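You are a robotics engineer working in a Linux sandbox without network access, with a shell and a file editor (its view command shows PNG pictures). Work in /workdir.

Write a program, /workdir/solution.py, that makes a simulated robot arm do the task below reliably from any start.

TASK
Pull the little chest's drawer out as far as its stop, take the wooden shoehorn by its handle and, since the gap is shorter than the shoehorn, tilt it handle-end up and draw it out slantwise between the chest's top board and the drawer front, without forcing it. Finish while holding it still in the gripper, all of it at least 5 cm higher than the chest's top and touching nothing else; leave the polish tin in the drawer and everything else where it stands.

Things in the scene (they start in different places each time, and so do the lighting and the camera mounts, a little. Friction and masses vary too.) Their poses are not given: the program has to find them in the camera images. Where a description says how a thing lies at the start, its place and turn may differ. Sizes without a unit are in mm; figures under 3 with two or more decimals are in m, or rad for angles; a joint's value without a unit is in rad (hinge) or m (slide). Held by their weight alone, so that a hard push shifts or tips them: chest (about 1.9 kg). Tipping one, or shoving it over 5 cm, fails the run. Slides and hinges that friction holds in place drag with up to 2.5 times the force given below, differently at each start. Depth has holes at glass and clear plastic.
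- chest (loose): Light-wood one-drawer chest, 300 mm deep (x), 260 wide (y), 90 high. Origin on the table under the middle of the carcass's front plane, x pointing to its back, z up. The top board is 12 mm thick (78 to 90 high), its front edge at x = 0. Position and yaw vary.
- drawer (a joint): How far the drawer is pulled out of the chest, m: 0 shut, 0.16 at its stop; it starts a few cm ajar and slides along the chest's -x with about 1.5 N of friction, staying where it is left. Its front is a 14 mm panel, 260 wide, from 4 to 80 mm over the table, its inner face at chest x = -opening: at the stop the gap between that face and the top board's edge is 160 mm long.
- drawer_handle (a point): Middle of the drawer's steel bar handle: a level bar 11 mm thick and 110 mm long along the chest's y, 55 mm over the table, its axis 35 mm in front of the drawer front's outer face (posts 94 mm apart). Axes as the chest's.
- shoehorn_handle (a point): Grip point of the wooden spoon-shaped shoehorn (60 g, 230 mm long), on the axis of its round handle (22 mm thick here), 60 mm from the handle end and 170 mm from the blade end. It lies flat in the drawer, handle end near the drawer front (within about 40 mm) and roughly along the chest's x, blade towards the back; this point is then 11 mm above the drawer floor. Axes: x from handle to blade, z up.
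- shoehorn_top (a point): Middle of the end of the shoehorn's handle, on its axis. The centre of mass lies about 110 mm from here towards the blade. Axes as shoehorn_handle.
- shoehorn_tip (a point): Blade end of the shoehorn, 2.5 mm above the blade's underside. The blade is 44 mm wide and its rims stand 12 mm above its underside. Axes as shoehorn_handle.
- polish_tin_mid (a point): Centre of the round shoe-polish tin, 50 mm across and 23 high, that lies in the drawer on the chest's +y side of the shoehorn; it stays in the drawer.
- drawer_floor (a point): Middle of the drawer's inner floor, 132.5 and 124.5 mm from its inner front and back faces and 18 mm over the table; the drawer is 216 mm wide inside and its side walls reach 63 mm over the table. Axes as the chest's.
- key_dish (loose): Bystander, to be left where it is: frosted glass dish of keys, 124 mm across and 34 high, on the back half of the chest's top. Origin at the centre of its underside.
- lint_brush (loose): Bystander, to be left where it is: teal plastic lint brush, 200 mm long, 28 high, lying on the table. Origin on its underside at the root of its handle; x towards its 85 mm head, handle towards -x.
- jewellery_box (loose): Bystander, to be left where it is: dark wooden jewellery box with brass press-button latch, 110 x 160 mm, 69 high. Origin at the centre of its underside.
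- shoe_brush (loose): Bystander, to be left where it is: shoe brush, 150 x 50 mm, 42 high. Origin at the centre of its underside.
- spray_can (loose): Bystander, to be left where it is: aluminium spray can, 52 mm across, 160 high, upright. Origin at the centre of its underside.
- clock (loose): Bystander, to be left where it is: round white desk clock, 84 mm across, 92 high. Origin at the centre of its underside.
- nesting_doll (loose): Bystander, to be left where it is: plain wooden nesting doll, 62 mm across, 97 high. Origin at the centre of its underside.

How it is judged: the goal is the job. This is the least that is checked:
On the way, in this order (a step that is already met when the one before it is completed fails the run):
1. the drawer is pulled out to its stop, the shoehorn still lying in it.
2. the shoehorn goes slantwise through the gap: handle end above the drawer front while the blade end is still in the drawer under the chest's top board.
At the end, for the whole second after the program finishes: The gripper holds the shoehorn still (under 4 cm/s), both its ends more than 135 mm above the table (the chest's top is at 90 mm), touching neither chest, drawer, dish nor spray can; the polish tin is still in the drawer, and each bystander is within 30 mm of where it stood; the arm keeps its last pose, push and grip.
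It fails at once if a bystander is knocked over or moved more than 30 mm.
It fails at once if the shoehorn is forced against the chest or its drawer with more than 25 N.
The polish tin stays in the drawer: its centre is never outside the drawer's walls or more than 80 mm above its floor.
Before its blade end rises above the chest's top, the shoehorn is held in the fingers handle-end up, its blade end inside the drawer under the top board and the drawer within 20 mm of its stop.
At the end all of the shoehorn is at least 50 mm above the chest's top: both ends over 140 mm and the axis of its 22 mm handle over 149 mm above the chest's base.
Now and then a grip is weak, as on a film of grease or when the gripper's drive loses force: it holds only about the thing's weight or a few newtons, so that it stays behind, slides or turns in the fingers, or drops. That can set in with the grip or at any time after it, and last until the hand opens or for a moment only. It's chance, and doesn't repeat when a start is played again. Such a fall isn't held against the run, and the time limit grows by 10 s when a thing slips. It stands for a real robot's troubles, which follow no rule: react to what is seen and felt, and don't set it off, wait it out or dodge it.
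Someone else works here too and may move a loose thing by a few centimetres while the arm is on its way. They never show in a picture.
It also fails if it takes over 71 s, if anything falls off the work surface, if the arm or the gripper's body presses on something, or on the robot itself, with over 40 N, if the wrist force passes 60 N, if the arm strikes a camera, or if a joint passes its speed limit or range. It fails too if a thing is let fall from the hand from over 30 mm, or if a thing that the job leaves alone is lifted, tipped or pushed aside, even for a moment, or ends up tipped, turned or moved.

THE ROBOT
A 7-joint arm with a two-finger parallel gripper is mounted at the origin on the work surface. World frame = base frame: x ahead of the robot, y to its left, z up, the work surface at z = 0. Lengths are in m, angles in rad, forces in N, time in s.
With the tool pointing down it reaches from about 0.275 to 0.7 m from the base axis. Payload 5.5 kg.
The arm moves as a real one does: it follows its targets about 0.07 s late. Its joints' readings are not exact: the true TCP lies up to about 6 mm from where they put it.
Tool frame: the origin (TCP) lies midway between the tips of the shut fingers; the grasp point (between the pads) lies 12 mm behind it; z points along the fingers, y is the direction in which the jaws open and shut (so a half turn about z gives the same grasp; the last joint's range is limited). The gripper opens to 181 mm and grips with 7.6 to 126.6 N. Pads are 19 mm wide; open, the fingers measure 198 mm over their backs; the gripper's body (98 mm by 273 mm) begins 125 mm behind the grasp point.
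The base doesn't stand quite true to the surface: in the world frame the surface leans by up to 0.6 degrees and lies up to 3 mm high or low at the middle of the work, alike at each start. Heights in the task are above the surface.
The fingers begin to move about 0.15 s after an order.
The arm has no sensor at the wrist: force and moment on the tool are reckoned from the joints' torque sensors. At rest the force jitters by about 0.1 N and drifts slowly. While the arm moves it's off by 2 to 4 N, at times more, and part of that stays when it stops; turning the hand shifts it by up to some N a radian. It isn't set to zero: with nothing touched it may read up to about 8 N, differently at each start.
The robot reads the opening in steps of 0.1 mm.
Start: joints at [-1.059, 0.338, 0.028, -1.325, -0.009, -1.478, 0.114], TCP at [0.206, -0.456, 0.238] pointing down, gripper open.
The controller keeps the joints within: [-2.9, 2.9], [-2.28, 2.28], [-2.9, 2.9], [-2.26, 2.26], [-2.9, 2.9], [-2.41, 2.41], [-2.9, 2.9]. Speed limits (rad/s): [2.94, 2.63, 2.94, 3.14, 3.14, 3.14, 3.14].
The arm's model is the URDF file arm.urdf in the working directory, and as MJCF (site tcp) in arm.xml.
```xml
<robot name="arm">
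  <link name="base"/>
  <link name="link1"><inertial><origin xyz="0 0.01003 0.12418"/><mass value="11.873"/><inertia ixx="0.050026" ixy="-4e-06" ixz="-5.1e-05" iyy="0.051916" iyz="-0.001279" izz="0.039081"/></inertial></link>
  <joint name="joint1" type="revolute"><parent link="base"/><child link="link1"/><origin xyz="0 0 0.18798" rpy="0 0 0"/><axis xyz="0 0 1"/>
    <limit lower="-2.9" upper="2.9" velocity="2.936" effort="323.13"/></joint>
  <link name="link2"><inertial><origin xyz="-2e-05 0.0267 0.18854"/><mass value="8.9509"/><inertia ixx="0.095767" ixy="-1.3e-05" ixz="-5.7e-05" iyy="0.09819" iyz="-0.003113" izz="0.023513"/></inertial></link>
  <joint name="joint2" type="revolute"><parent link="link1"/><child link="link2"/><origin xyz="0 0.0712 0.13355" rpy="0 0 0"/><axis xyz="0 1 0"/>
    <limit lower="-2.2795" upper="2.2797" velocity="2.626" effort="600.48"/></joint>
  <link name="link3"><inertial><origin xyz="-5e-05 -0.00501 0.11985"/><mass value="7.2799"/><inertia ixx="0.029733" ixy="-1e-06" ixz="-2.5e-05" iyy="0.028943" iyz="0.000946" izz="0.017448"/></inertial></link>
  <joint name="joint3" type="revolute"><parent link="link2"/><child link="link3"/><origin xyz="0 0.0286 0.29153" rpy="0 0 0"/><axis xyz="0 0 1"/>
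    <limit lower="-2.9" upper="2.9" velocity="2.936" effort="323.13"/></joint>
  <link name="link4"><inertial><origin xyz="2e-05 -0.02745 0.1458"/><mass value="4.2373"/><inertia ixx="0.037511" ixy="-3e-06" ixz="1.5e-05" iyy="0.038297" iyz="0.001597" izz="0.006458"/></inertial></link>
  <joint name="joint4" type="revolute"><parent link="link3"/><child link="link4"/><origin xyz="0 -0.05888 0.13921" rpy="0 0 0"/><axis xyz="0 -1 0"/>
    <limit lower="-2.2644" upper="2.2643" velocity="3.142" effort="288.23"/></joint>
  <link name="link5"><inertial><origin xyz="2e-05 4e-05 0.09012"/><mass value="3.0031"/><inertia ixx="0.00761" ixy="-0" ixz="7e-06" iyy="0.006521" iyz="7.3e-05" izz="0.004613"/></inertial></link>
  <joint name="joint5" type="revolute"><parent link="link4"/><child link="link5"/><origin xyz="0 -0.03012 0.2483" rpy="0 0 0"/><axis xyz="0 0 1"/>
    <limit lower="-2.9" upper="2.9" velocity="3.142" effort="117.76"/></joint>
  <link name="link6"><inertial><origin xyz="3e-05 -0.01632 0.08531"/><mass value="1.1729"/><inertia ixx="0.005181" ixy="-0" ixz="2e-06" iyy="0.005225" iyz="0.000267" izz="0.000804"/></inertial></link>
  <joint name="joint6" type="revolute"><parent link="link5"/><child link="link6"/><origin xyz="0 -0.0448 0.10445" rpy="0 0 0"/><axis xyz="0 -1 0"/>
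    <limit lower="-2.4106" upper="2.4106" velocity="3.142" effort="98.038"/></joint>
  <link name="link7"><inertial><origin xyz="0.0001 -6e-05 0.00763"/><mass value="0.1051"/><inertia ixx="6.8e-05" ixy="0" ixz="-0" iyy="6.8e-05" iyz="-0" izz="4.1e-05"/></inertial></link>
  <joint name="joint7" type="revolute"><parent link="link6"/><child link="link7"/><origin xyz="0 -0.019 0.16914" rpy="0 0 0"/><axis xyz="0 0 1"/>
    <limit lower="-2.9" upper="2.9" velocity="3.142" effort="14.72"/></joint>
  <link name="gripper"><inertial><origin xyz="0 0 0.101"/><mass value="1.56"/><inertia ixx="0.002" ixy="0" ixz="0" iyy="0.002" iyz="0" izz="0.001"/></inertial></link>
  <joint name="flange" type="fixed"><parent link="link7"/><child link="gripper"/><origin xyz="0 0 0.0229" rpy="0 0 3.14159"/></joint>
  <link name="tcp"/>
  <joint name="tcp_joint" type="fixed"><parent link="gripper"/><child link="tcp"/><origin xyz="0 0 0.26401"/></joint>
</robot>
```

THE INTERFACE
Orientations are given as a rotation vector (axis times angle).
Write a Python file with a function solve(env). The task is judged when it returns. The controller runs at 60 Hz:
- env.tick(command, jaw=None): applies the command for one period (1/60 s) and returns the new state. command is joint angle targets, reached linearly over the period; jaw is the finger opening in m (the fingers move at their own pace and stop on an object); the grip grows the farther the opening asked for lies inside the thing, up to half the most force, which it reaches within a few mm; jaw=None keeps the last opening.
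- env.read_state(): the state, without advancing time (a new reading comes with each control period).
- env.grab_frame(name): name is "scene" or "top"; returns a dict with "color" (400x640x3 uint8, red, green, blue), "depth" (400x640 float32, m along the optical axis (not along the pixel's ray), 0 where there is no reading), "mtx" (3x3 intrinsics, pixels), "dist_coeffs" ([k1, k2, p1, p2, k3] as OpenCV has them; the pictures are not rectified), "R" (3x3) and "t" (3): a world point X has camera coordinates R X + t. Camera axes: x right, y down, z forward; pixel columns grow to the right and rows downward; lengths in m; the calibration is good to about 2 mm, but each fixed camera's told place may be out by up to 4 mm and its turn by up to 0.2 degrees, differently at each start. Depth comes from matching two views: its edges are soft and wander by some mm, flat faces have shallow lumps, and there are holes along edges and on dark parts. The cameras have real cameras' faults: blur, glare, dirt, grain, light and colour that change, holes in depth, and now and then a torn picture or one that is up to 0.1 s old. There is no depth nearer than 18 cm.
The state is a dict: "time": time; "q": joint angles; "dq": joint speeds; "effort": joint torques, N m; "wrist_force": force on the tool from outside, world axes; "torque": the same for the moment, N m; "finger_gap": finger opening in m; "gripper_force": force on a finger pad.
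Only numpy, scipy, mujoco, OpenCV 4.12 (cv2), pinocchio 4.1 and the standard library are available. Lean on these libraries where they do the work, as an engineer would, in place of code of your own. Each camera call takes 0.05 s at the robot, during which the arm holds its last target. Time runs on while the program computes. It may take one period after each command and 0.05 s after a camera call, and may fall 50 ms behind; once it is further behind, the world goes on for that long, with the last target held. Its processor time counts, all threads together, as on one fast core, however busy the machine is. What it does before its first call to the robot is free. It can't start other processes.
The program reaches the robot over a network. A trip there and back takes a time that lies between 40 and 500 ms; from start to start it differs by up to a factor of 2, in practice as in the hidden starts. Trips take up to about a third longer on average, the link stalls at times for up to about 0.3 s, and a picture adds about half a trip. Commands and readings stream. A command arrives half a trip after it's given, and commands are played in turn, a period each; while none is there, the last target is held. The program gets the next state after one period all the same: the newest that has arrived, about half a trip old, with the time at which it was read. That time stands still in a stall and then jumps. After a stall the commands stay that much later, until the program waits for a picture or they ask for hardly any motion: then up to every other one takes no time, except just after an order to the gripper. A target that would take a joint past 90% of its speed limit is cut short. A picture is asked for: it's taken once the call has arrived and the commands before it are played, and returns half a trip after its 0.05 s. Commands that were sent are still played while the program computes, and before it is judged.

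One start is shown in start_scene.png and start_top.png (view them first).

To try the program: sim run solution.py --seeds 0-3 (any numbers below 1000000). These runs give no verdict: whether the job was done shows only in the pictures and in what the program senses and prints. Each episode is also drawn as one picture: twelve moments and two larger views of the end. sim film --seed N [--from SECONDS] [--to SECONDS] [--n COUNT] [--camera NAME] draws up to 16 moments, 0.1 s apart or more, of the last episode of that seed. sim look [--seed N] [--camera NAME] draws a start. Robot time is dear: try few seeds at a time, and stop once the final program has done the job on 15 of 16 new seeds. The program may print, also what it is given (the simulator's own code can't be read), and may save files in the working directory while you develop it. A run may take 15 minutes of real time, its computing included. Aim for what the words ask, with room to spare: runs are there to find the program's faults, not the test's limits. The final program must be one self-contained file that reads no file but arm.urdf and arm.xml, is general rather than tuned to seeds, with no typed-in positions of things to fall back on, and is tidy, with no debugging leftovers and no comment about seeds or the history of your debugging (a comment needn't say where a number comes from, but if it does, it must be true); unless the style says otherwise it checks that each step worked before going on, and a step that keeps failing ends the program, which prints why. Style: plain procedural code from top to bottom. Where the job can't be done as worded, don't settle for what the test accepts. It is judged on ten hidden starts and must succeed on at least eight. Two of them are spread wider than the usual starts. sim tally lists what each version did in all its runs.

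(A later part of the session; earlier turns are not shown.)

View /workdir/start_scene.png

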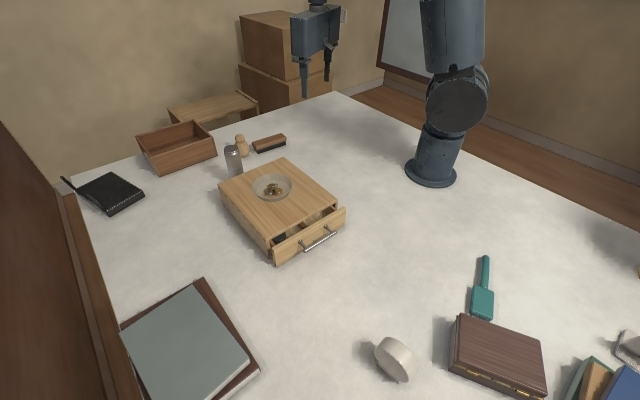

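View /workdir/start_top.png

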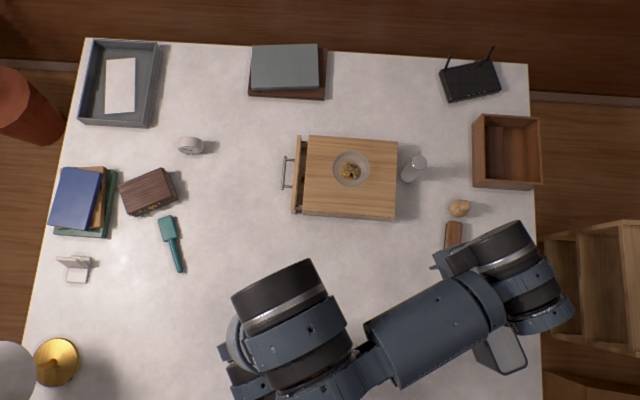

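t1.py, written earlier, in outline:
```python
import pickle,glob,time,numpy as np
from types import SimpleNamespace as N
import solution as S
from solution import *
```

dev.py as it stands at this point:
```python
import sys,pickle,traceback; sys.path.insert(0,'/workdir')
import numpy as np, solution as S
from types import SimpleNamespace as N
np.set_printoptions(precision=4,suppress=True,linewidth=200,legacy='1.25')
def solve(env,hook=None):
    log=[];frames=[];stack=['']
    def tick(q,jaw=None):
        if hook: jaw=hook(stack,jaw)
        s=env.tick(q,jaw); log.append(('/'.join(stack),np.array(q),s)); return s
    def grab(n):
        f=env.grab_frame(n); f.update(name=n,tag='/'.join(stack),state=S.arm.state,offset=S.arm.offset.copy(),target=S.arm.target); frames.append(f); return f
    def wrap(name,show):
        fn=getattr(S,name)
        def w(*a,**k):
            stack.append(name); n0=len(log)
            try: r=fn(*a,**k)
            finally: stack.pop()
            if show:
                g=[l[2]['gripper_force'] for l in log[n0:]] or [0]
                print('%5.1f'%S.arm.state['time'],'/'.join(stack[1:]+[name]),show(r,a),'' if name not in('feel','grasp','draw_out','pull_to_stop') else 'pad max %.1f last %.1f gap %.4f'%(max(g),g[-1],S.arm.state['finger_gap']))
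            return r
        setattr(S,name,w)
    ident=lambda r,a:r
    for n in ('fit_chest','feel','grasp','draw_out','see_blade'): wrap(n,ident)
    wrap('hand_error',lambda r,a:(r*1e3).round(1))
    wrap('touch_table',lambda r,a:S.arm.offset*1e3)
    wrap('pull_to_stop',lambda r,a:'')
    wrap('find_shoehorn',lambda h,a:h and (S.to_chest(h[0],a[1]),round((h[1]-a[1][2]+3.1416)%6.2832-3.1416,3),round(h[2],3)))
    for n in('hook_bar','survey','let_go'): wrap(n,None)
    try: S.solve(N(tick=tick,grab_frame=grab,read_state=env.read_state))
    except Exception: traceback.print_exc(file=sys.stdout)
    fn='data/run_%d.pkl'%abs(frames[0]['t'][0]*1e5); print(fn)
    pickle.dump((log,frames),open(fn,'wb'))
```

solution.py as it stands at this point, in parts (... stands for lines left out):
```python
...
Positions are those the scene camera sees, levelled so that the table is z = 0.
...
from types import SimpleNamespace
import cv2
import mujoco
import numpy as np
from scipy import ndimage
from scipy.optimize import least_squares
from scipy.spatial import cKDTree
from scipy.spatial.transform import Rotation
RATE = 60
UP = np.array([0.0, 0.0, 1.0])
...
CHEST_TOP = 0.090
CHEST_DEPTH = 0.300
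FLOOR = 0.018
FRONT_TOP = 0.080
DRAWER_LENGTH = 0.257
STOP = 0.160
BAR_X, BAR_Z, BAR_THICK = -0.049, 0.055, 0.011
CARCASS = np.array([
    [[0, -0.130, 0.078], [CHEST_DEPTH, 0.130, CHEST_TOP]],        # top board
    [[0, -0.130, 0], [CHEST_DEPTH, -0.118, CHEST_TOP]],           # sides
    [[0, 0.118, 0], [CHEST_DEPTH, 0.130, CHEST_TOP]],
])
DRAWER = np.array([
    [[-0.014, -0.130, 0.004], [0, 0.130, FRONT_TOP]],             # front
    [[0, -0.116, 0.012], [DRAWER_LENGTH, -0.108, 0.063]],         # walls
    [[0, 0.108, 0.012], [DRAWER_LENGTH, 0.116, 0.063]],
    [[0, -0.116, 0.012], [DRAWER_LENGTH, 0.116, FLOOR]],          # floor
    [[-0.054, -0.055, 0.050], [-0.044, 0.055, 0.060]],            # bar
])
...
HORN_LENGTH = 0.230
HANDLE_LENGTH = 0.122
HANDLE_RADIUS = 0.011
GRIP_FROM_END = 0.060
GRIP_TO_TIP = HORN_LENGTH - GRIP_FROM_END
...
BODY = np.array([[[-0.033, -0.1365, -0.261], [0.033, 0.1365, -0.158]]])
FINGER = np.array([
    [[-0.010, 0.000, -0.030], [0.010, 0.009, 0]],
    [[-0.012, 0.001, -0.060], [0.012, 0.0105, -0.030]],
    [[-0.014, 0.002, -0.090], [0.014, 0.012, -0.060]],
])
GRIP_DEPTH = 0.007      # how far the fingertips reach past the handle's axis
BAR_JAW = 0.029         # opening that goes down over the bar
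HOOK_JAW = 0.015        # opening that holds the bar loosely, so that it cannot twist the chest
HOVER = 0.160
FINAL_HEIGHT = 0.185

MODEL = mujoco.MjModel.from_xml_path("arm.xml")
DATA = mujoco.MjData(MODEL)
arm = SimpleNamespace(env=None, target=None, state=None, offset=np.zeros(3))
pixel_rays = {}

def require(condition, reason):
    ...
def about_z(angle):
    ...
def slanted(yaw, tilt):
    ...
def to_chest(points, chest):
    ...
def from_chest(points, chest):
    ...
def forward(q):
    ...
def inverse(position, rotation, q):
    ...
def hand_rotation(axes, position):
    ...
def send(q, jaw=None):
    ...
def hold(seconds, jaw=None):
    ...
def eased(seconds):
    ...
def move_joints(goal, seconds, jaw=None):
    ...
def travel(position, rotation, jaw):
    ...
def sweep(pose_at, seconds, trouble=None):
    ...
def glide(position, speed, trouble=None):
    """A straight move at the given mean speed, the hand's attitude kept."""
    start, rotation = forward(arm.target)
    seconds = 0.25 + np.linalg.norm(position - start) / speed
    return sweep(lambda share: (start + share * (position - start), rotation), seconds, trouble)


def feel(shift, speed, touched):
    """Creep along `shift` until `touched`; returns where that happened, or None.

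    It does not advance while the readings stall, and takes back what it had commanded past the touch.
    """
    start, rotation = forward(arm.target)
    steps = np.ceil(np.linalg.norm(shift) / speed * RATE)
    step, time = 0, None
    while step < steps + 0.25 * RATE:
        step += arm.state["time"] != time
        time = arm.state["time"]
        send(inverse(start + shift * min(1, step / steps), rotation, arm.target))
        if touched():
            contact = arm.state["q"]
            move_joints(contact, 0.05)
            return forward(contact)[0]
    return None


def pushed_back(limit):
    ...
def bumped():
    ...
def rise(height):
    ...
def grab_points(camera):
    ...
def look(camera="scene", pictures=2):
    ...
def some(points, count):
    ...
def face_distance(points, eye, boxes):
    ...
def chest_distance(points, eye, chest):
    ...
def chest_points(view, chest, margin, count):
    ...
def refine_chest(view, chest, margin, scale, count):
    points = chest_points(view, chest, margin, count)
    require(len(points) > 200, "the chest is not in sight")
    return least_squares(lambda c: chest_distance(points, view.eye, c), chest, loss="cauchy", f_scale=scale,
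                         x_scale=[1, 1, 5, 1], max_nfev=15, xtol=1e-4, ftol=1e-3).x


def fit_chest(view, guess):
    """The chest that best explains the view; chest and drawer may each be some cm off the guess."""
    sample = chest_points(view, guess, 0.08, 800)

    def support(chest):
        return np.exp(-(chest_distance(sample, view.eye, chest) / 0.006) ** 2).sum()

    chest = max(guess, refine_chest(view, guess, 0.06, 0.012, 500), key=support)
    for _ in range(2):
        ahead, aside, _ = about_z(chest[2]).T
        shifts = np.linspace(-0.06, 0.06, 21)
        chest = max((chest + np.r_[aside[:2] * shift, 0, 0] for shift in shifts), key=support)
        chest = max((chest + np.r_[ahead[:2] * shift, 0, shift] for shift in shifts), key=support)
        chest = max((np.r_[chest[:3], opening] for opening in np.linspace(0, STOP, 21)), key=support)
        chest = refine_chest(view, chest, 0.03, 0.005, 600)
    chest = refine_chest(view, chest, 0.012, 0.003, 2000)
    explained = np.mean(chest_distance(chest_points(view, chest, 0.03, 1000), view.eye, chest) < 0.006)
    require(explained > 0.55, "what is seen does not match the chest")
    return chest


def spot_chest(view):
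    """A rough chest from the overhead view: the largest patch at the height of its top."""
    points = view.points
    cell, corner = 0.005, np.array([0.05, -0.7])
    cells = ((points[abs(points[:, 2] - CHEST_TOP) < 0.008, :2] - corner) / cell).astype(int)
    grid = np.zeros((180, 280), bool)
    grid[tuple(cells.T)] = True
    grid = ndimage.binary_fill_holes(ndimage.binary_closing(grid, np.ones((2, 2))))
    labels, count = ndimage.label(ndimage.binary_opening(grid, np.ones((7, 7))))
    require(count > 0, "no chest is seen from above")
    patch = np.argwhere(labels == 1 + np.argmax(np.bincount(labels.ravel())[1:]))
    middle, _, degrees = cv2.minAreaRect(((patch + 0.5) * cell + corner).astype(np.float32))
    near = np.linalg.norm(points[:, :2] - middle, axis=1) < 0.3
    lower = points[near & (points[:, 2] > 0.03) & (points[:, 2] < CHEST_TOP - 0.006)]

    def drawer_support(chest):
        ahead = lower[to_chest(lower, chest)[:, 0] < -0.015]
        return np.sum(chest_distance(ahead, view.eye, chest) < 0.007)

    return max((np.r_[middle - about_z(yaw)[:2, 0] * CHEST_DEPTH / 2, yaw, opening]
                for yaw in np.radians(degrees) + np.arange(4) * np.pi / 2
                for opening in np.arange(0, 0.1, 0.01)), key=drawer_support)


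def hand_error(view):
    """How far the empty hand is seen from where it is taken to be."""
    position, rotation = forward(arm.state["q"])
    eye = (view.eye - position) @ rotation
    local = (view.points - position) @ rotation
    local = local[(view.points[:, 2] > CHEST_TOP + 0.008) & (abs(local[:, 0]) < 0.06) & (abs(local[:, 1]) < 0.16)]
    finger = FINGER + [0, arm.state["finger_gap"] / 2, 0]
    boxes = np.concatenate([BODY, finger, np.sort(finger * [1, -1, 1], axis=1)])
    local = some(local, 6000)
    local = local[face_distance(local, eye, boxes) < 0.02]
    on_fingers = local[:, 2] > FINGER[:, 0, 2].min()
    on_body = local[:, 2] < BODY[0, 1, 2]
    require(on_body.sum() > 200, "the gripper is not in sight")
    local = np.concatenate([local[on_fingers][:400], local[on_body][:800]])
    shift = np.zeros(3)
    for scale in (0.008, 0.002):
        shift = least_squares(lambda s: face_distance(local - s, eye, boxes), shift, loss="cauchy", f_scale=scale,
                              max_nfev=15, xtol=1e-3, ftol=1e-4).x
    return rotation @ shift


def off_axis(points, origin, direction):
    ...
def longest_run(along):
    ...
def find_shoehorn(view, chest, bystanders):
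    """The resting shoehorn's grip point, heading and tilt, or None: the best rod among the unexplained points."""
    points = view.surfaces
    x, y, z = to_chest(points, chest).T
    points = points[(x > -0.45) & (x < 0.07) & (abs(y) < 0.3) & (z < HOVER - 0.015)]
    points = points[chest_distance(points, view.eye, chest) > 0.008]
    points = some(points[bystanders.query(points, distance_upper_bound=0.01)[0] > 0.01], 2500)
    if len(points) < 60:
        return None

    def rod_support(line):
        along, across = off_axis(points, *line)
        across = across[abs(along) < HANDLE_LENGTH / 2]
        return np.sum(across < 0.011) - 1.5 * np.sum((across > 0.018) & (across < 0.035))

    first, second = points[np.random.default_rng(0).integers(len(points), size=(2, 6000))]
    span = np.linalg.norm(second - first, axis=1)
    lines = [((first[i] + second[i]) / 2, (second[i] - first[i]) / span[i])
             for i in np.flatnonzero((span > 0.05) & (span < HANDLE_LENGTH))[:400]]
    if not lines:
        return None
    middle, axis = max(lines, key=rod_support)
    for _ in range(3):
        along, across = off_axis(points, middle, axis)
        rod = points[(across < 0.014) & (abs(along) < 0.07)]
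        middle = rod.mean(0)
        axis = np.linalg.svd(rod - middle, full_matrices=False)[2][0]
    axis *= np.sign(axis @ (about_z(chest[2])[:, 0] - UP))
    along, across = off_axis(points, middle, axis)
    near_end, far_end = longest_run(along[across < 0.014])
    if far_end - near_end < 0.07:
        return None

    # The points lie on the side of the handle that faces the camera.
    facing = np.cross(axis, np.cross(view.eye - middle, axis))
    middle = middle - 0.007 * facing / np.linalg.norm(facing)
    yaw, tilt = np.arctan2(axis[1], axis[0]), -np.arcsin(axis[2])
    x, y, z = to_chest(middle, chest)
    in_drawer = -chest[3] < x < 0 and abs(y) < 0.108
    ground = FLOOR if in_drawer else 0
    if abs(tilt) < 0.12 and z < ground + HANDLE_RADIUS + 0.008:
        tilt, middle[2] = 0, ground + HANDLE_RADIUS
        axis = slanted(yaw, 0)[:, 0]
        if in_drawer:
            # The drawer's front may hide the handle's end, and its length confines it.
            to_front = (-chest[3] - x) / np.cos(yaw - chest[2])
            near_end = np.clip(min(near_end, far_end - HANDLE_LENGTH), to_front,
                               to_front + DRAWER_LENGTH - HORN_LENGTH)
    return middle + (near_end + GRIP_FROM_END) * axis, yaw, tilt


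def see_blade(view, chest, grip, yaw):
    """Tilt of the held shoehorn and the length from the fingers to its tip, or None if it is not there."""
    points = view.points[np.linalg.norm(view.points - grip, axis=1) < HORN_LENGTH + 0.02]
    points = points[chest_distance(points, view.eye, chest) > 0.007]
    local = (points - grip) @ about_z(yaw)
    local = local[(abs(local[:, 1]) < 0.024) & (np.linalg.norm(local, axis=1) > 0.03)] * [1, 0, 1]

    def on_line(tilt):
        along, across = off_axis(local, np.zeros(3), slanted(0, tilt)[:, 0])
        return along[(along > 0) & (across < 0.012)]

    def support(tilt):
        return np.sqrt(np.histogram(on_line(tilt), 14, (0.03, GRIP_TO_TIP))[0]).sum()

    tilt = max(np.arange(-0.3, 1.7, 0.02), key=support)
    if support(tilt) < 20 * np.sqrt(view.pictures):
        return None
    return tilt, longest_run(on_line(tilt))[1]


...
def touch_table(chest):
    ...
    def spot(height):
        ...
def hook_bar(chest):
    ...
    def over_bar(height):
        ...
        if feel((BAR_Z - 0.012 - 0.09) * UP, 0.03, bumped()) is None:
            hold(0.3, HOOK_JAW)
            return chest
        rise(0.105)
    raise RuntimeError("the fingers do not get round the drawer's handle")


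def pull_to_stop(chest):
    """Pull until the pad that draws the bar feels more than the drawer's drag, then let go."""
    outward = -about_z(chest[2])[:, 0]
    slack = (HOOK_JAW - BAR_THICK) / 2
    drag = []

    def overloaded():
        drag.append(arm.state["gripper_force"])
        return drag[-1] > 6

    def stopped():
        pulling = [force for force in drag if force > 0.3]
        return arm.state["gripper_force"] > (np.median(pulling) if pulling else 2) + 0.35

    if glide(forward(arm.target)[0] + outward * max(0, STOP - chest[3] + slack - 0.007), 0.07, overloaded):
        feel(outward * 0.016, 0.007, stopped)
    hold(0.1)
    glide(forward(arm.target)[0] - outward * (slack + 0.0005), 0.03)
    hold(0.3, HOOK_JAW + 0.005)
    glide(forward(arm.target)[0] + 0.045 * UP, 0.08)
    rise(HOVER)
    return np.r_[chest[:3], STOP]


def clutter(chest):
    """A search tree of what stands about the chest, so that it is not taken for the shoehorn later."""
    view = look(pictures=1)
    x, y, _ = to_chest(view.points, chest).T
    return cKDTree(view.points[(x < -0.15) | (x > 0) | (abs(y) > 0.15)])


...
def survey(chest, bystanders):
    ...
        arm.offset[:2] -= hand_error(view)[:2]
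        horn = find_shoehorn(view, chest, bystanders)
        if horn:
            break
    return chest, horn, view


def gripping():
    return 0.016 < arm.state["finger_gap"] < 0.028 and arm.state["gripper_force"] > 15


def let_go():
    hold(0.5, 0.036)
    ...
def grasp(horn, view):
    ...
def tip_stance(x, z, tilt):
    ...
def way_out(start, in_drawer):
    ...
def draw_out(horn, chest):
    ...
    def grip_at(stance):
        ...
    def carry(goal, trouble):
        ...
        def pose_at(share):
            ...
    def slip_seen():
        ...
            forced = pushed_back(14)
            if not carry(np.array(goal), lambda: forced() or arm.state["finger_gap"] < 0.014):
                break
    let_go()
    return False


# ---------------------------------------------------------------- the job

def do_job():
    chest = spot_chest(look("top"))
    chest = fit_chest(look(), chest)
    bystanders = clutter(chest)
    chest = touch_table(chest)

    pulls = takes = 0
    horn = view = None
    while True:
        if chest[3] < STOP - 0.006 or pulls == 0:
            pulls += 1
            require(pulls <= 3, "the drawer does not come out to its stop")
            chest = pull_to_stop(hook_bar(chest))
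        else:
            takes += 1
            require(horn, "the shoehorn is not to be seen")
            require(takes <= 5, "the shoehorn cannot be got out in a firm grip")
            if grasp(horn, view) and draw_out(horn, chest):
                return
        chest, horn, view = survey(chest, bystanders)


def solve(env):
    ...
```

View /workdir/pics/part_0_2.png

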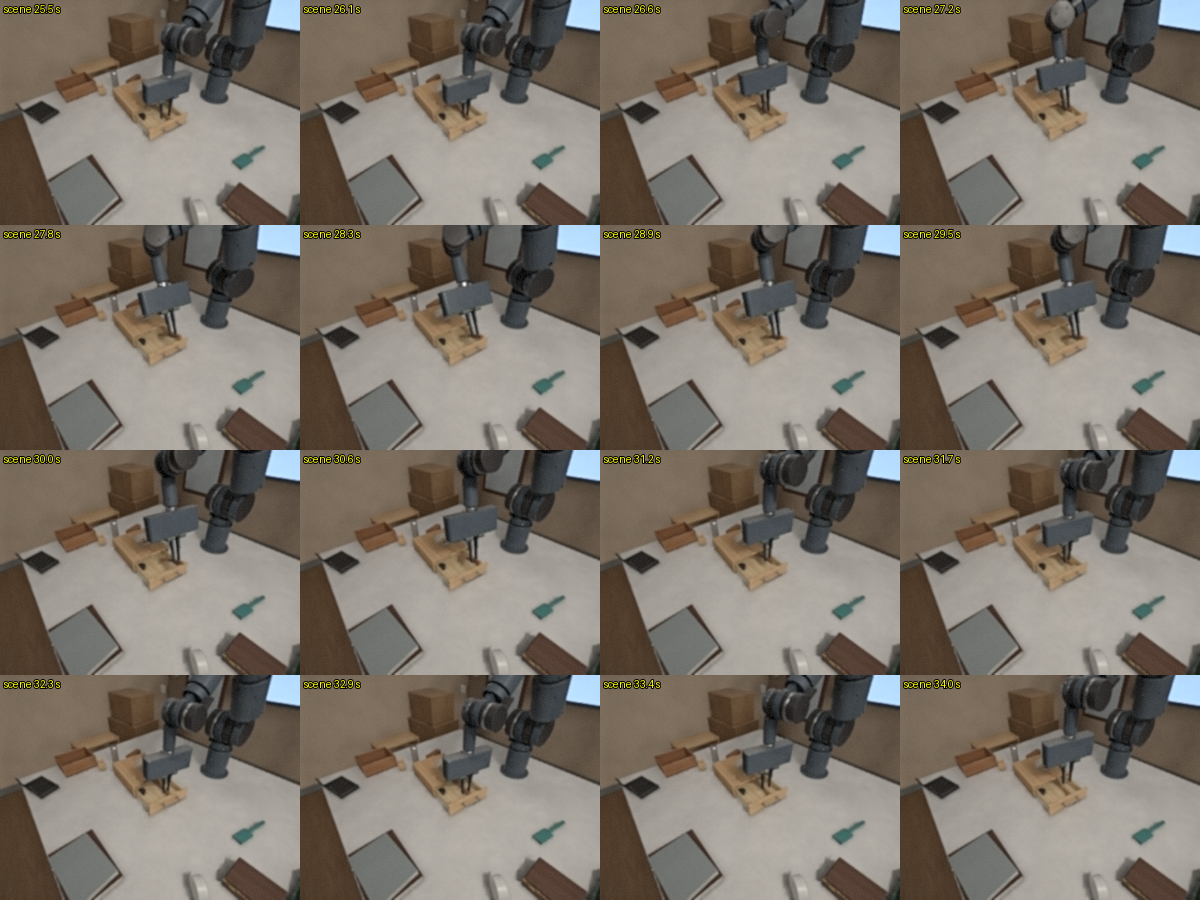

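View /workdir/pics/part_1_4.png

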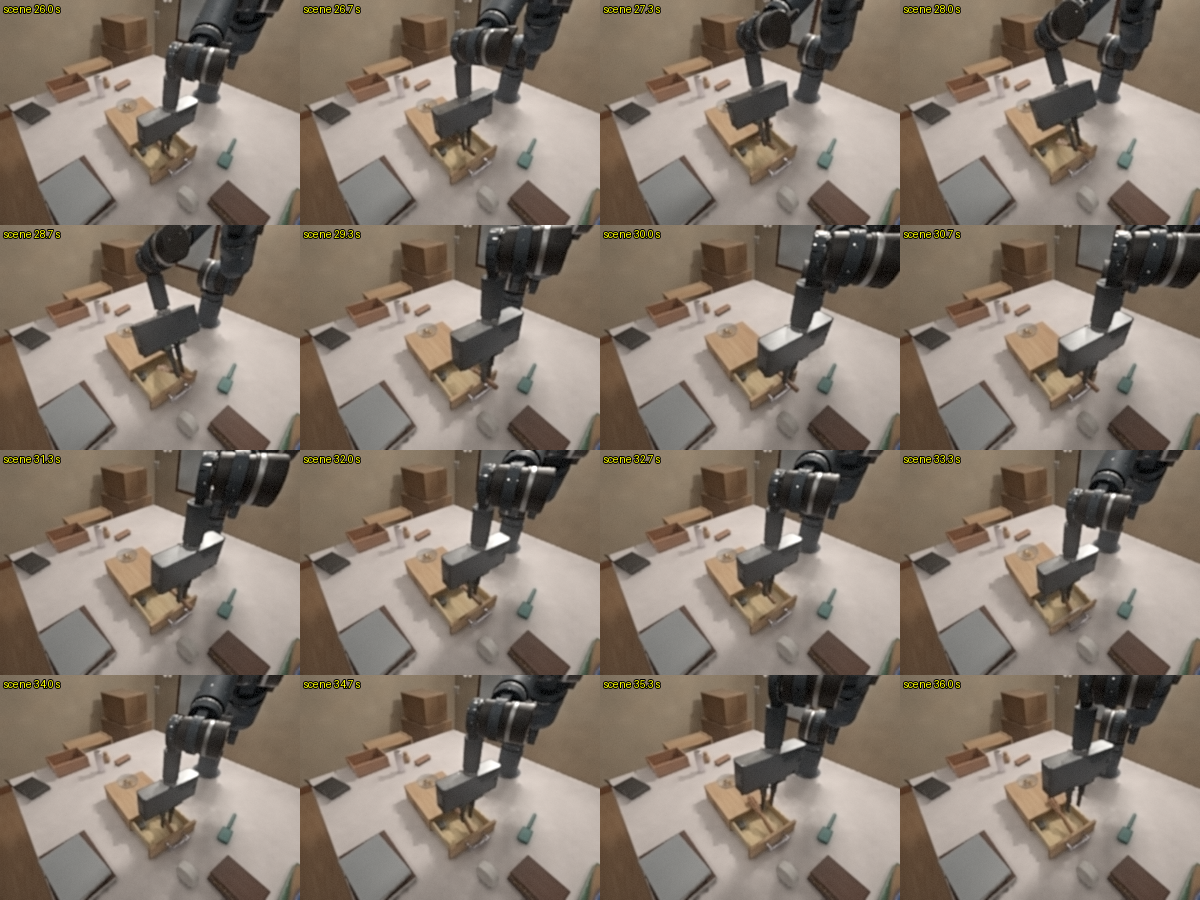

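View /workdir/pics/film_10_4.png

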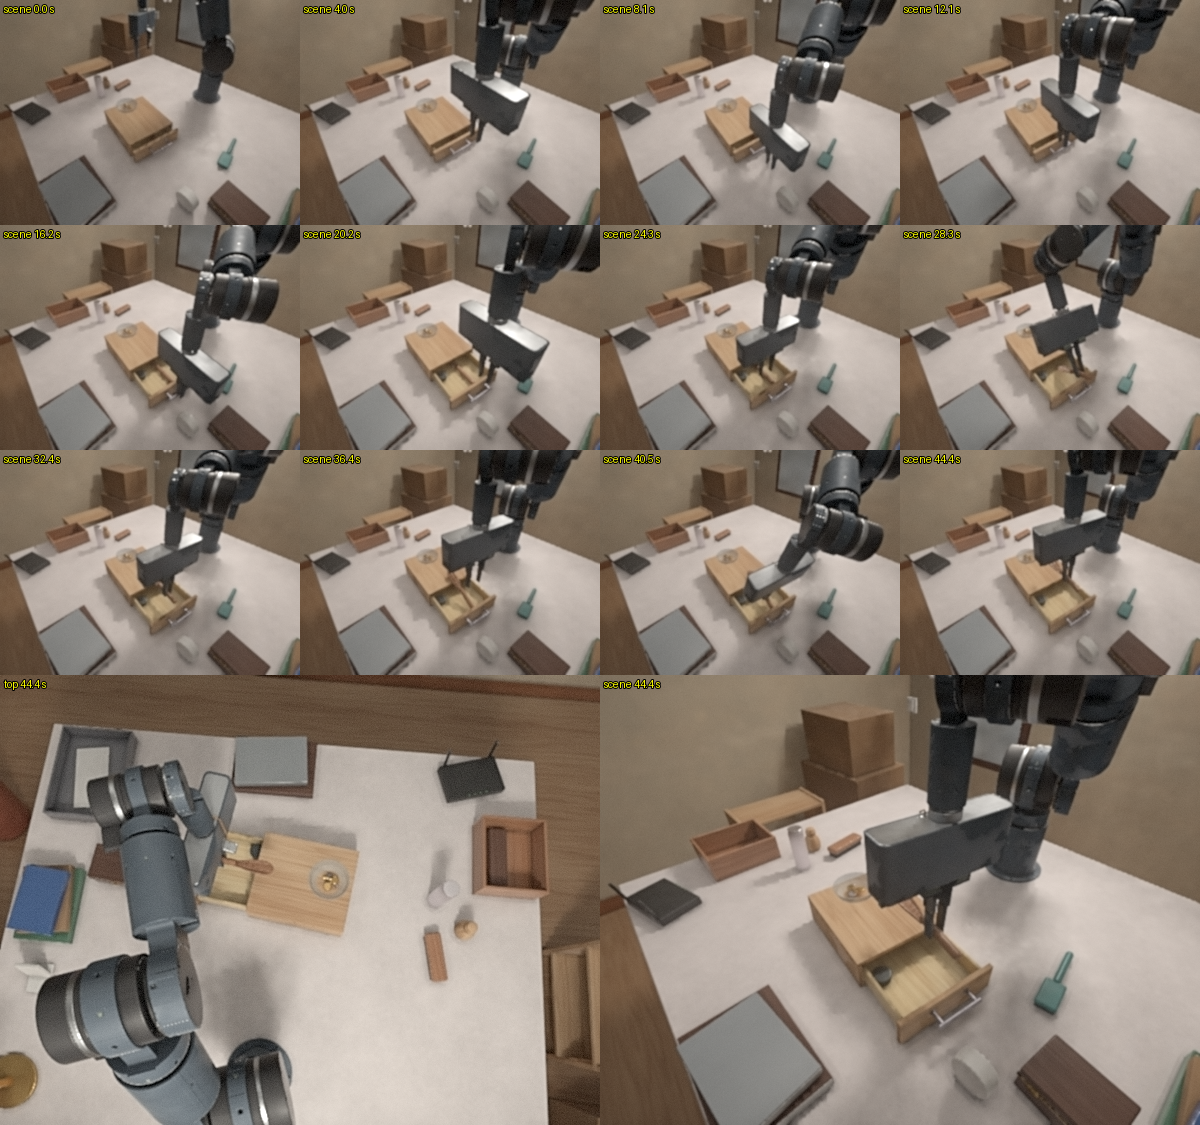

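```bash
cd /workdir; cat > t3.py <<'E'
from t1 import *
import sys
tiles=[]
for fn in sys.argv[1:]:
    S.pixel_rays.clear(); log,fr=pickle.load(open(fn,'rb')); last=None
    for f in fr:
        if 'draw_out' not in f['tag'] or (last is not None and np.allclose(last,f['target'])): continue
        last=f['target']; S.arm.offset[:]=f['offset']; v=vw(f); p,R=forward(f['target']); g=p-.007*R[:,2]
        h=np.cross(R[:,1],UP); h*=-np.sign(h[1]); yaw=np.arctan2(h[1],h[0])
        img=np.zeros((400,640,3),np.uint8)
        for P,col in((v.points,(0,0,255)),(v.surfaces,(0,255,0))):
            L=(P-g)@about_z(yaw)*1e3; L=L[(abs(L[:,1])<26)&(L[:,0]>-90)&(L[:,0]<229)&(L[:,2]<49)&(L[:,2]>-149)]
            img[(100-2*L[:,2]).astype(int),(180+2*L[:,0]).astype(int)]=col
        img=cv2.dilate(img,np.ones((2,2),np.uint8)); cv2.line(img,(60,100),(520,100),(255,200,200))
        x=f['mtx']@(f['R']@g+f['t']); u,w=(x[:2]/x[2]).astype(int); img[200:,:200]=cv2.resize(f['color'][w-60:w+40,u-65:u+35,::-1],(200,200))
        tiles.append(img)
while len(tiles)%3: tiles.append(0*tiles[0])
cv2.imwrite('m.png',np.vstack([np.hstack(tiles[i:i+3]) for i in range(0,len(tiles),3)]))
E
python3 t3.py data/run*
```

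View /workdir/m.png

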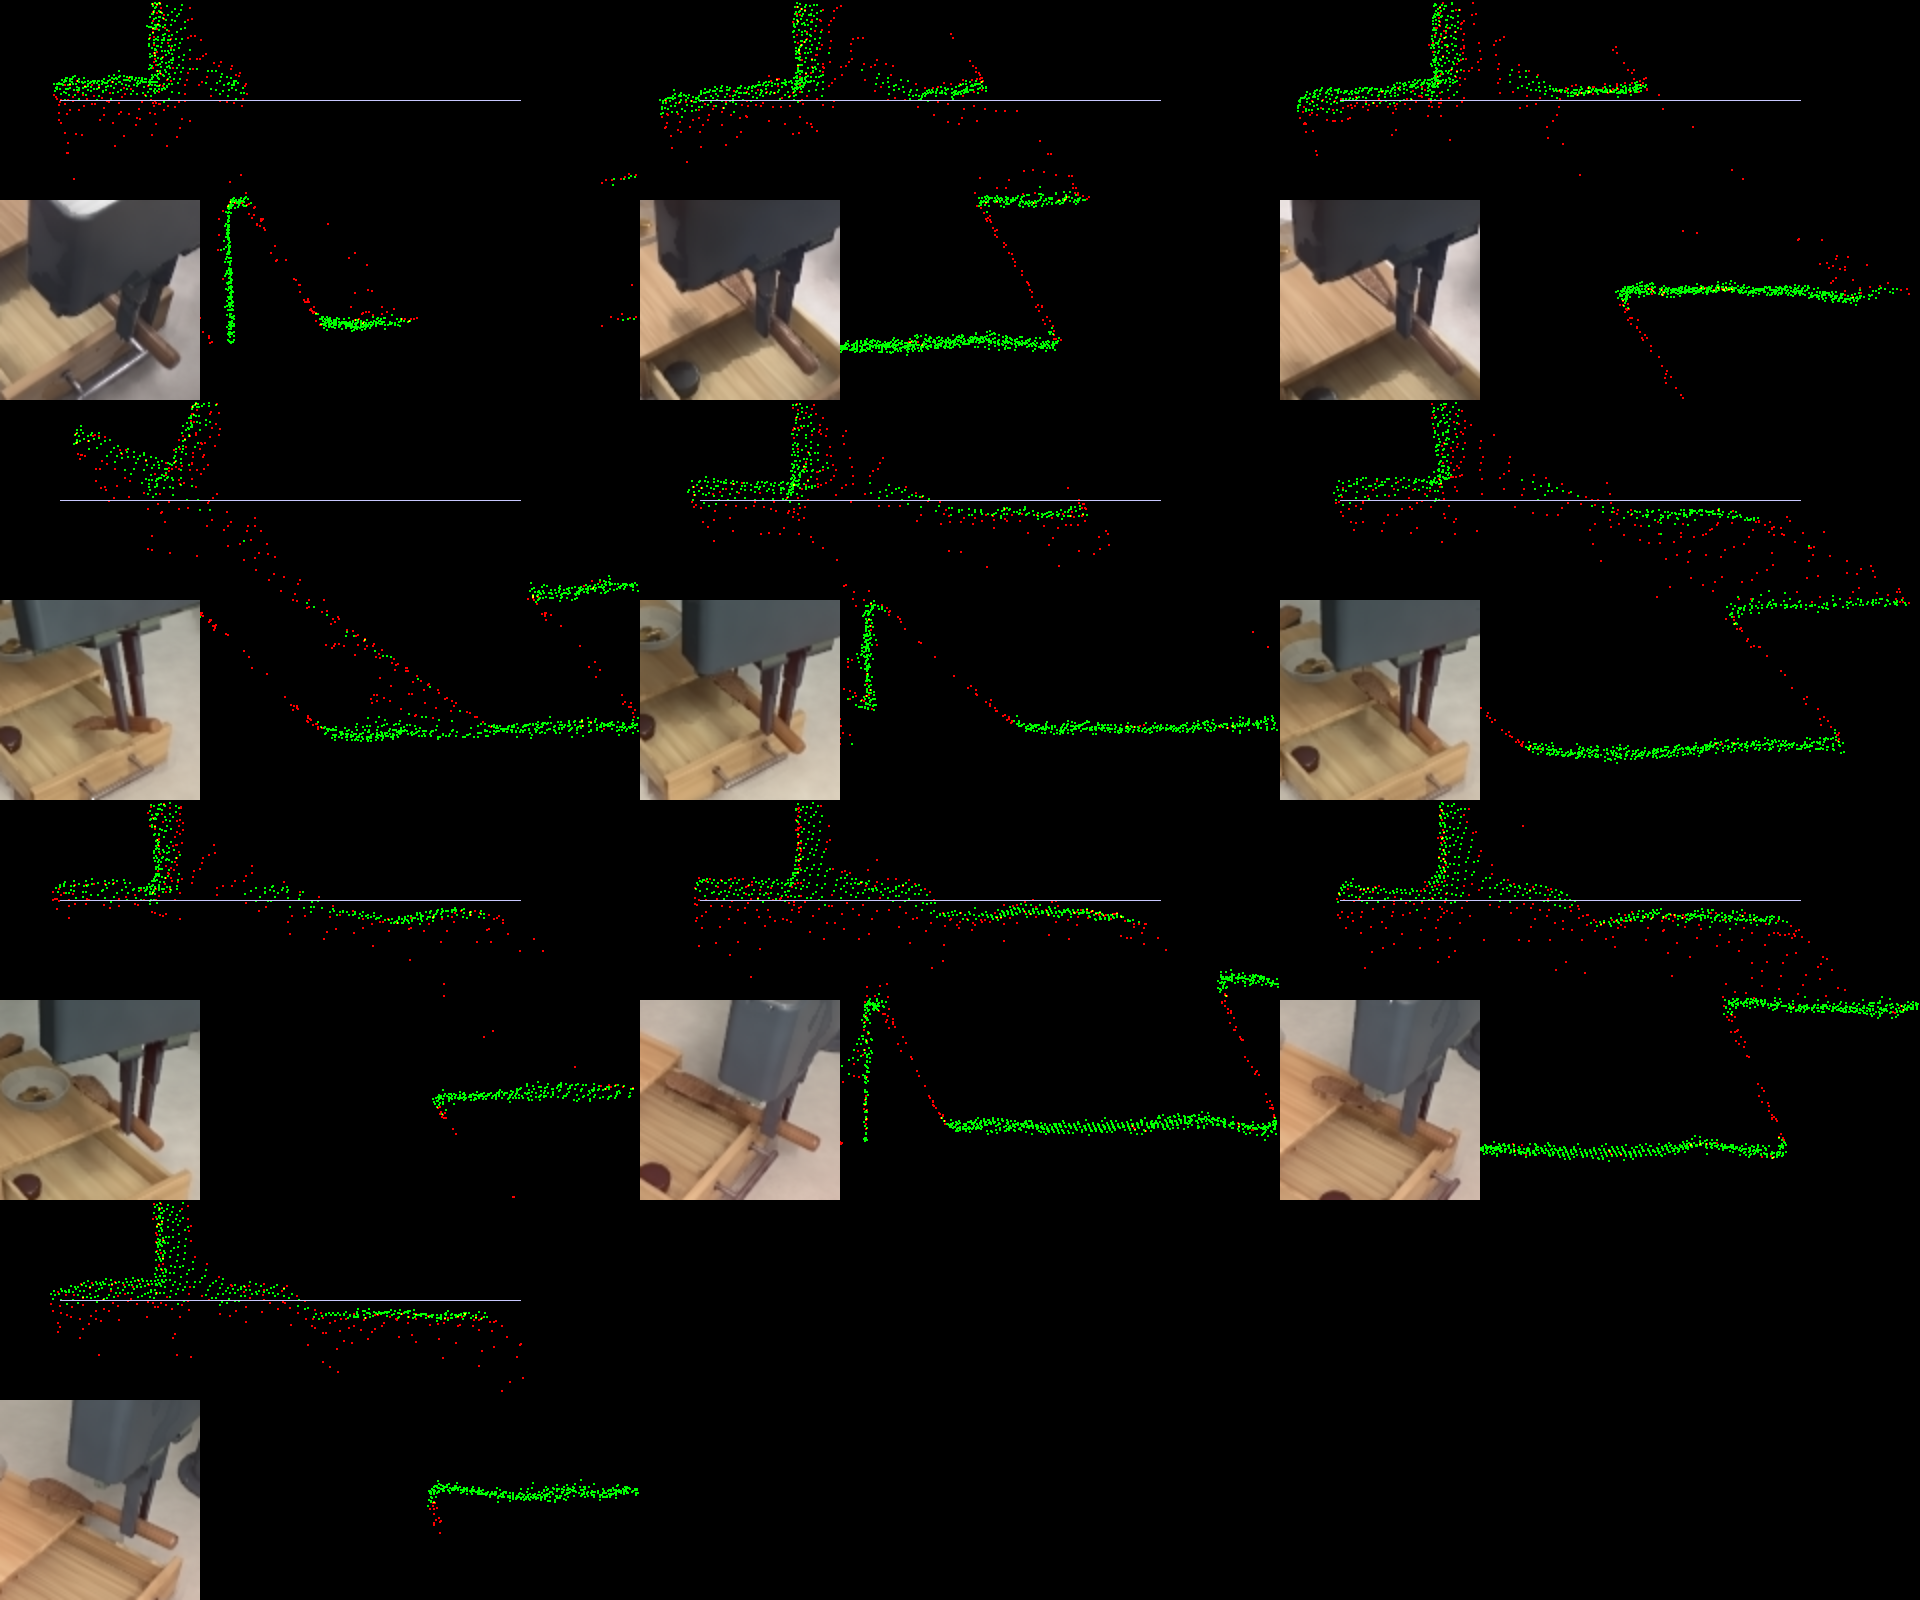

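```bash
cd /workdir; python3 - <<'E'
s=open('solution.py').read()
def rep(a,b):
    global s
    assert s.count(a)==1,(a,s.count(a)); s=s.replace(a,b)
rep('''    require(len(points) > 200, "the chest is not in sight")
''','''    if len(points) < 200:
        return chest
''')
rep('''"""The chest that best explains the view; chest and drawer may each be some cm off the guess."""''',
    '''"""The chest that explains the view, or None; chest and drawer may each be some cm off the guess."""''')
rep('''    explained = np.mean(chest_distance(chest_points(view, chest, 0.03, 1000), view.eye, chest) < 0.006)
    require(explained > 0.55, "what is seen does not match the chest")
    return chest
''','''    explained = np.sum(chest_distance(chest_points(view, chest, 0.03, 1000), view.eye, chest) < 0.006)
    return chest if explained > 550 else None
''')
rep('''def spot_chest(view):''','''def see_chest(guess, pictures=2):
    """A fresh view and the chest in it."""
    for _ in range(3):
        view = look(pictures=pictures)
        chest = fit_chest(view, guess)
        if chest is not None:
            return view, chest
    raise RuntimeError("what is seen does not match the chest")


def spot_chest(view):''')
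rep('''    """How far the empty hand is seen from where it is taken to be."""''','''    """How far the empty hand is seen from where it is taken to be; zero if too little of it is seen."""''')
rep('''    require(on_body.sum() > 200, "the gripper is not in sight")
''','''    if on_body.sum() < 200:
        return np.zeros(3)
''')
rep('''    x, y, z = to_chest(points, chest).T
    points = points[(x > -0.45) & (x < 0.07) & (abs(y) < 0.3) & (z < HOVER - 0.015)]
''','''    x, y, z = to_chest(points, chest).T
    hand, rotation = forward(arm.target)
    below_hand = (points - hand) @ rotation[:, 2] > 0.01
    points = points[below_hand & (x > -0.45) & (x < 0.07) & (abs(y) < 0.3) & (z < HOVER)]
''')
a=s.index('def see_blade'); b=s.index('def gripping')
s=s[:a]+'''def see_held(view, chest, grip, yaw):
    """Tilt of the held shoehorn and the length of handle behind the fingers, or None if it is not there.

    The gripper's body may hide the blade, so the whole outline is matched, turned about the gripped point.
    """
    points = view.points[np.linalg.norm(view.points - grip, axis=1) < GRIP_TO_TIP]
    points = points[chest_distance(points, view.eye, chest) > 0.007]
    x, _, z = ((points - grip) @ forward(arm.target)[1]).T
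    points = points[(abs(x) > 0.016 - 0.08 * z) | (z > 0.014)]
    points = points[abs((points - grip) @ about_z(yaw)[:, 1]) < 0.022] - grip

    def match(tilt):
        along, _, up = (points @ slanted(yaw, tilt)).T
        surface = np.interp(along, [0.055, 0.072], [0.005, -0.007])
        return along, np.exp(-((up - surface) / 0.006) ** 2)

    def support(tilt):
        along, weight = match(tilt)
        return np.sqrt(np.histogram(along, 24, (-0.08, 0.16), weights=weight / view.pictures)[0]).sum()

    tilt = max(np.arange(-0.4, 1.7, 0.02), key=support)
    if support(tilt) < 10:
        return None
    along, weight = match(tilt)
    along = np.sort(along[(weight > 0.3) & (along > -0.1)])
    return tilt, max(0.015, -along[2 * view.pictures])


# ---------------------------------------------------------------- the drawer

def touch_table(chest):
    """Find the table's height by touch, beside the bar, where the drawer will be once it is open."""
    def spot(height):
        return from_chest([-chest[3] - 0.075, -0.09, height], chest)

    travel(spot(FINAL_HEIGHT), hand_rotation(about_z(chest[2] + np.pi / 2), spot(0)), BAR_JAW)
    glide(spot(0.11), 0.15)
    view, chest = see_chest(chest)
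    arm.offset -= hand_error(view)
    glide(spot(0.11), 0.15)
    require(glide(spot(0.015), 0.12, bumped()), "something is in the way in front of the drawer")
    contact = feel(-0.009 * UP, 0.008, bumped(), linger=0)
    if contact is None:
        contact = feel(-0.016 * UP, 0.003, bumped())
    require(contact is not None, "the table was not felt where it is seen")
    arm.offset[2] += contact[2]
    rise(0.105)
    return chest


def hook_bar(chest):
    """Lower the fingers either side of the bar and close them loosely round it."""
    def over_bar(height):
        return from_chest([BAR_X - chest[3], 0, height], chest)

    def off_bar():
        return np.linalg.norm((forward(arm.target)[0] - over_bar(0))[:2])

    for _ in range(5):
        travel(over_bar(0.105), hand_rotation(about_z(chest[2] + np.pi / 2), over_bar(0)), BAR_JAW)
        view, chest = see_chest(chest)
        arm.offset[:2] -= hand_error(view)[:2]
        if off_bar() > 0.015:
            continue
        glide(over_bar(0.093), 0.06)
        if feel((BAR_Z - 0.012 - 0.093) * UP, 0.027, bumped()) is None:
            _, chest = see_chest(chest, 1)
            if off_bar() < 0.012:
                hold(0.3, HOOK_JAW)
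                return chest
        rise(0.105)
    raise RuntimeError("the fingers do not get round the drawer's handle")


'''+s[s.index('def pull_to_stop'):s.index('def clutter')]+'''def clutter(view, chest):
    """A search tree of what stands about the chest, so that it is not taken for the shoehorn later."""
    x, y, _ = to_chest(view.points, chest).T
    return cKDTree(view.points[(x < -0.15) | (x > 0) | (abs(y) > 0.15)])


# ---------------------------------------------------------------- the shoehorn

def survey(chest, bystanders):
    """From above the open drawer: the chest and the shoehorn (or None)."""
    for back in (0.10, 0.20):
        above = from_chest([-back, -0.03, HOVER], chest)
        travel(above, hand_rotation(about_z(chest[2]), above), HORN_JAW)
        view, chest = see_chest(chest, 3)
        arm.offset[:2] -= hand_error(view)[:2]
        horn = find_shoehorn(view, chest, bystanders)
        if horn:
            break
    return chest, horn, view


def gripping():
    return 0.016 < arm.state["finger_gap"] < 0.028 and arm.state["gripper_force"] > 25


def let_go():
    hold(0.5, 0.036)
    position, rotation = forward(arm.target)
    glide(position - 0.04 * rotation[:, 2], 0.08)
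    rise(HOVER)


def grasp(horn, view, chest, bystanders):
    """Take the handle square to its axis.  False, with the hand up again, if that fails."""
    grip, yaw, tilt = horn
    axes = slanted(yaw, tilt)
    _, across, normal = axes.T
    x, y, z = ((view.surfaces - grip) @ axes).T
    beside = np.sort(abs(y[(abs(x) < 0.016) & (abs(y) > 0.024) & (z > 0) & (z < 0.07)]))
    room = beside[10] if len(beside) > 10 else np.inf
    jaw = np.clip(2 * (room - 0.016), 0.032, HORN_JAW)

    above = grip + normal * max(0.105 - grip[2], 0.05) / normal[2]
    travel(above, hand_rotation(axes, grip), jaw)
    again = find_shoehorn(look(), chest, bystanders)
    moved = again and abs((again[0] - grip) @ across) > 0.008
    if moved or not glide(grip + 0.02 * normal, 0.07, bumped()):
        rise(HOVER)
        return False
    contact = feel(-(0.02 + GRIP_DEPTH) * normal, 0.02, bumped())
    if contact is not None:
        if (contact - grip) @ normal > -0.002:
            let_go()
            return False
        glide(contact + 0.0015 * normal, 0.02)
    for _ in range(round(1.2 * RATE)):
        send(arm.target, 0.008)
        if arm.state["gripper_force"] > 40:
            break
    hold(0.1)
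    if not gripping():
        let_go()
        return False
    return True


def tip_stance(x, z, tilt, reach=GRIP_TO_TIP):
    """The stance that puts the underside of the blade's end at (x, z)."""
    c, s = np.cos(tilt), np.sin(tilt)
    return np.array([x - reach * c + HANDLE_RADIUS * s, z + reach * s + HANDLE_RADIUS * c, tilt])


def way_out(start, in_drawer):
    """Stances that lead through the gap, and those that lead from there to the end.

    The handle rises past the drawer's front; the blade is drawn out just over the floor until it
    clears the top board; then it is swung level and carried over the board, which would catch it.
    """
    if not in_drawer:
        return [], [np.array([start[0], height, 0]) for height in (0.14, FINAL_HEIGHT)]
    through = [tip_stance(-0.03, FLOOR + 0.015, max(0.56, start[2]))]
    tip_x = min(start[0] + GRIP_TO_TIP * np.cos(start[2]) - 0.003, 0.074)
    if tip_x > -0.02:
        tilt = np.interp(tip_x, [-0.03, 0.074], [0.56, 0.32])
        through.insert(0, tip_stance(tip_x, FLOOR + 0.008, max(tilt, start[2])))
    return through, [tip_stance(x, z - HANDLE_RADIUS, 0)
                     for x, z in ((-0.03, 0.13), (0.035, 0.142), (0.045, FINAL_HEIGHT))]


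def way_down(stance, seen):
    """Stances that bring a shoehorn that slipped after the gap to just above a place where it will rest."""
    tilt, handle_left = seen or (stance[2], GRIP_FROM_END)
    reach = HORN_LENGTH - handle_left
    if stance[0] + reach * np.cos(tilt) > 0.01 and stance[1] - reach * np.sin(tilt) > FRONT_TOP:
        # The blade is over the top board: lay the shoehorn across the gap.
        return [tip_stance(0.04, CHEST_TOP + 0.003, 0, reach)]
    # Otherwise lean it on the drawer's front, the hand allowing for how far it has turned.
    clear = np.array([min(stance[0], -0.025 - reach * np.cos(tilt)), stance[1], stance[2]])
    return [clear, tip_stance(-0.025, FLOOR + SET_DOWN_GAP, 0.43, reach) - [0, 0, min(tilt - stance[2], 0.8)]]


def draw_out(horn, chest):
    """Carry the gripped shoehorn out.  If it slips, set it down, let go and return False."""
    _, yaw, tilt = horn
    position, rotation = forward(arm.target)
    grip = position - GRIP_DEPTH * rotation[:, 2]
    hand_axes = slanted(yaw, tilt).T @ rotation
    heading = about_z(yaw)[:, 0]
    tip = to_chest(grip + GRIP_TO_TIP * slanted(yaw, tilt)[:, 0], chest)
    in_drawer = tip[0] > -0.06 and abs(tip[1]) < 0.12 and tip[2] < 0.065
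    # The plane's x is zero where the leading rim of the blade would be under the top board's edge.
    skew = yaw - chest[2]
    along = (to_chest(grip, chest)[0] + 0.02 * abs(np.sin(skew))) / max(np.cos(skew), 0.5)
    origin = grip * [1, 1, 0] - along * heading
    stance = np.array([along, grip[2], tilt])

    def grip_point():
        return origin + stance[0] * heading + stance[1] * UP

    def carry(goal, held):
        start, forced = stance.copy(), pushed_back(14)

        def pose_at(share):
            stance[:] = start + share * (goal - start)
            axes = slanted(yaw, stance[2])
            return grip_point() - GRIP_DEPTH * axes[:, 2], axes @ hand_axes

        change = abs(goal - start)
        seconds = 0.35 + max(np.hypot(*change[:2]) / 0.11, change[2] / 0.55)
        return sweep(pose_at, seconds, lambda: forced() or not held())

    def seen(pictures):
        return see_held(look(pictures=pictures), chest, grip_point(), yaw)

    def in_place(sighting):
        return bool(sighting) and abs(sighting[0] - stance[2]) < 0.16 and sighting[1] > GRIP_FROM_END - 0.022

    def in_fingers():
        return arm.state["finger_gap"] > 0.014

    through, onward = way_out(stance, in_drawer)
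    passed = [stance.copy()]
    for goal in through:
        if not carry(goal, gripping):
            break
        passed.append(goal)
    through_gap = len(passed) > len(through)
    if through_gap and all(carry(goal, gripping) and (in_place(seen(1)) or in_place(seen(2))) and gripping()
                           for goal in onward):
        return True

    print("the shoehorn slipped or met resistance: letting it go to take it again")
    if in_fingers():
        if in_drawer and through_gap:
            back = way_down(stance, seen(2))
        else:
            back = [goal + [0, SET_DOWN_GAP, 0] for goal in reversed(passed)]
        for goal in back:
            if not carry(goal, in_fingers):
                break
    let_go()
    return False


'''+s[s.index('# ---------------------------------------------------------------- the job'):]
rep('''    chest = spot_chest(look("top"))
    chest = fit_chest(look(), chest)
    bystanders = clutter(chest)
''','''    view, chest = see_chest(spot_chest(look("top")))
    bystanders = clutter(view, chest)
''')
rep("grasp(horn, view) and","grasp(horn, view, chest, bystanders) and")
rep("horn = view = None","horn = None")
rep("STOP - 0.006 or","STOP - 0.008 or")
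rep("def feel(shift, speed, touched):","def feel(shift, speed, touched, linger=0.25):")
rep("steps + 0.25 * RATE","steps + linger * RATE")
rep('''    It does not advance while the readings stall, and takes back what it had commanded past the touch.
''','''    It does not advance while the readings stall, and takes back what it had commanded past the touch.
    It lingers at the far end, since the arm and its readings are late.
''')
rep('''HOVER = 0.160
''','''HORN_JAW = 0.048        # opening that goes down over the shoehorn's handle
SET_DOWN_GAP = 0.010    # a slipped shoehorn is let go this far above its support, never pressed on it
HOVER = 0.160
''')
open('solution.py','w').write(s)
s=open('dev.py').read()
s=s.replace("'see_blade'","'see_held','way_down'")
s=s.replace("    wrap('pull_to_stop'","""    def cl(r,a):
        L=S.to_chest(a[0].surfaces,a[1]); L=L[(L[:,2]>.035)&(L[:,2]<.17)&(L[:,0]<-.15)&(abs(L[:,1])<.02)]
        return 'nearest in finger lane %s'%(np.sort(L[:,0])[-3:],)
    wrap('clutter',cl)
    wrap('pull_to_stop'""")
open('dev.py','w').write(s)
E
cat > t4.py <<'E'
from t1 import *
import sys
for fn in sys.argv[1:]:
    S.pixel_rays.clear(); log,fr=pickle.load(open(fn,'rb')); c=spot_chest(vw(fr[0])); c=fit_chest(vw(fr[1+(fr[1]['name']=='top')]),c); print(fn)
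    for f in fr:
        if 'survey' in f['tag']: c=fit_chest(vw(f),c)
        if 'draw_out' not in f['tag']: continue
        S.arm.offset[:]=f['offset']; S.arm.target=f['target']; v=vw(f); p,R=forward(f['target']); g=p-.007*R[:,2]
        h=np.cross(R[:,1],UP); h*=-np.sign(h[1]); yaw=np.arctan2(h[1],h[0])
        print(round(np.arccos(-R[2,2]),2),np.array(see_held(v,c,g,yaw)))
E
python3 t4.py data/run*
```

```text
data/run_11793.pkl
0.0 [0.04   0.0628]
0.0 [0.04   0.0624]
0.0 [0.02   0.0634]
0.0 [-0.08    0.0793]
0.0 [-0.1    0.081]
data/run_4743.pkl
0.41 [0.6    0.0618]
0.41 [0.6    0.0597]
0.41 [0.58 0.06]
0.0 [0.     0.0644]
0.0 [0.     0.0622]
0.0 [0.     0.0626]
data/run_8070.pkl
0.0 [0.     0.0627]
0.0 [0.02   0.0609]
0.0 [0.     0.0638]
```

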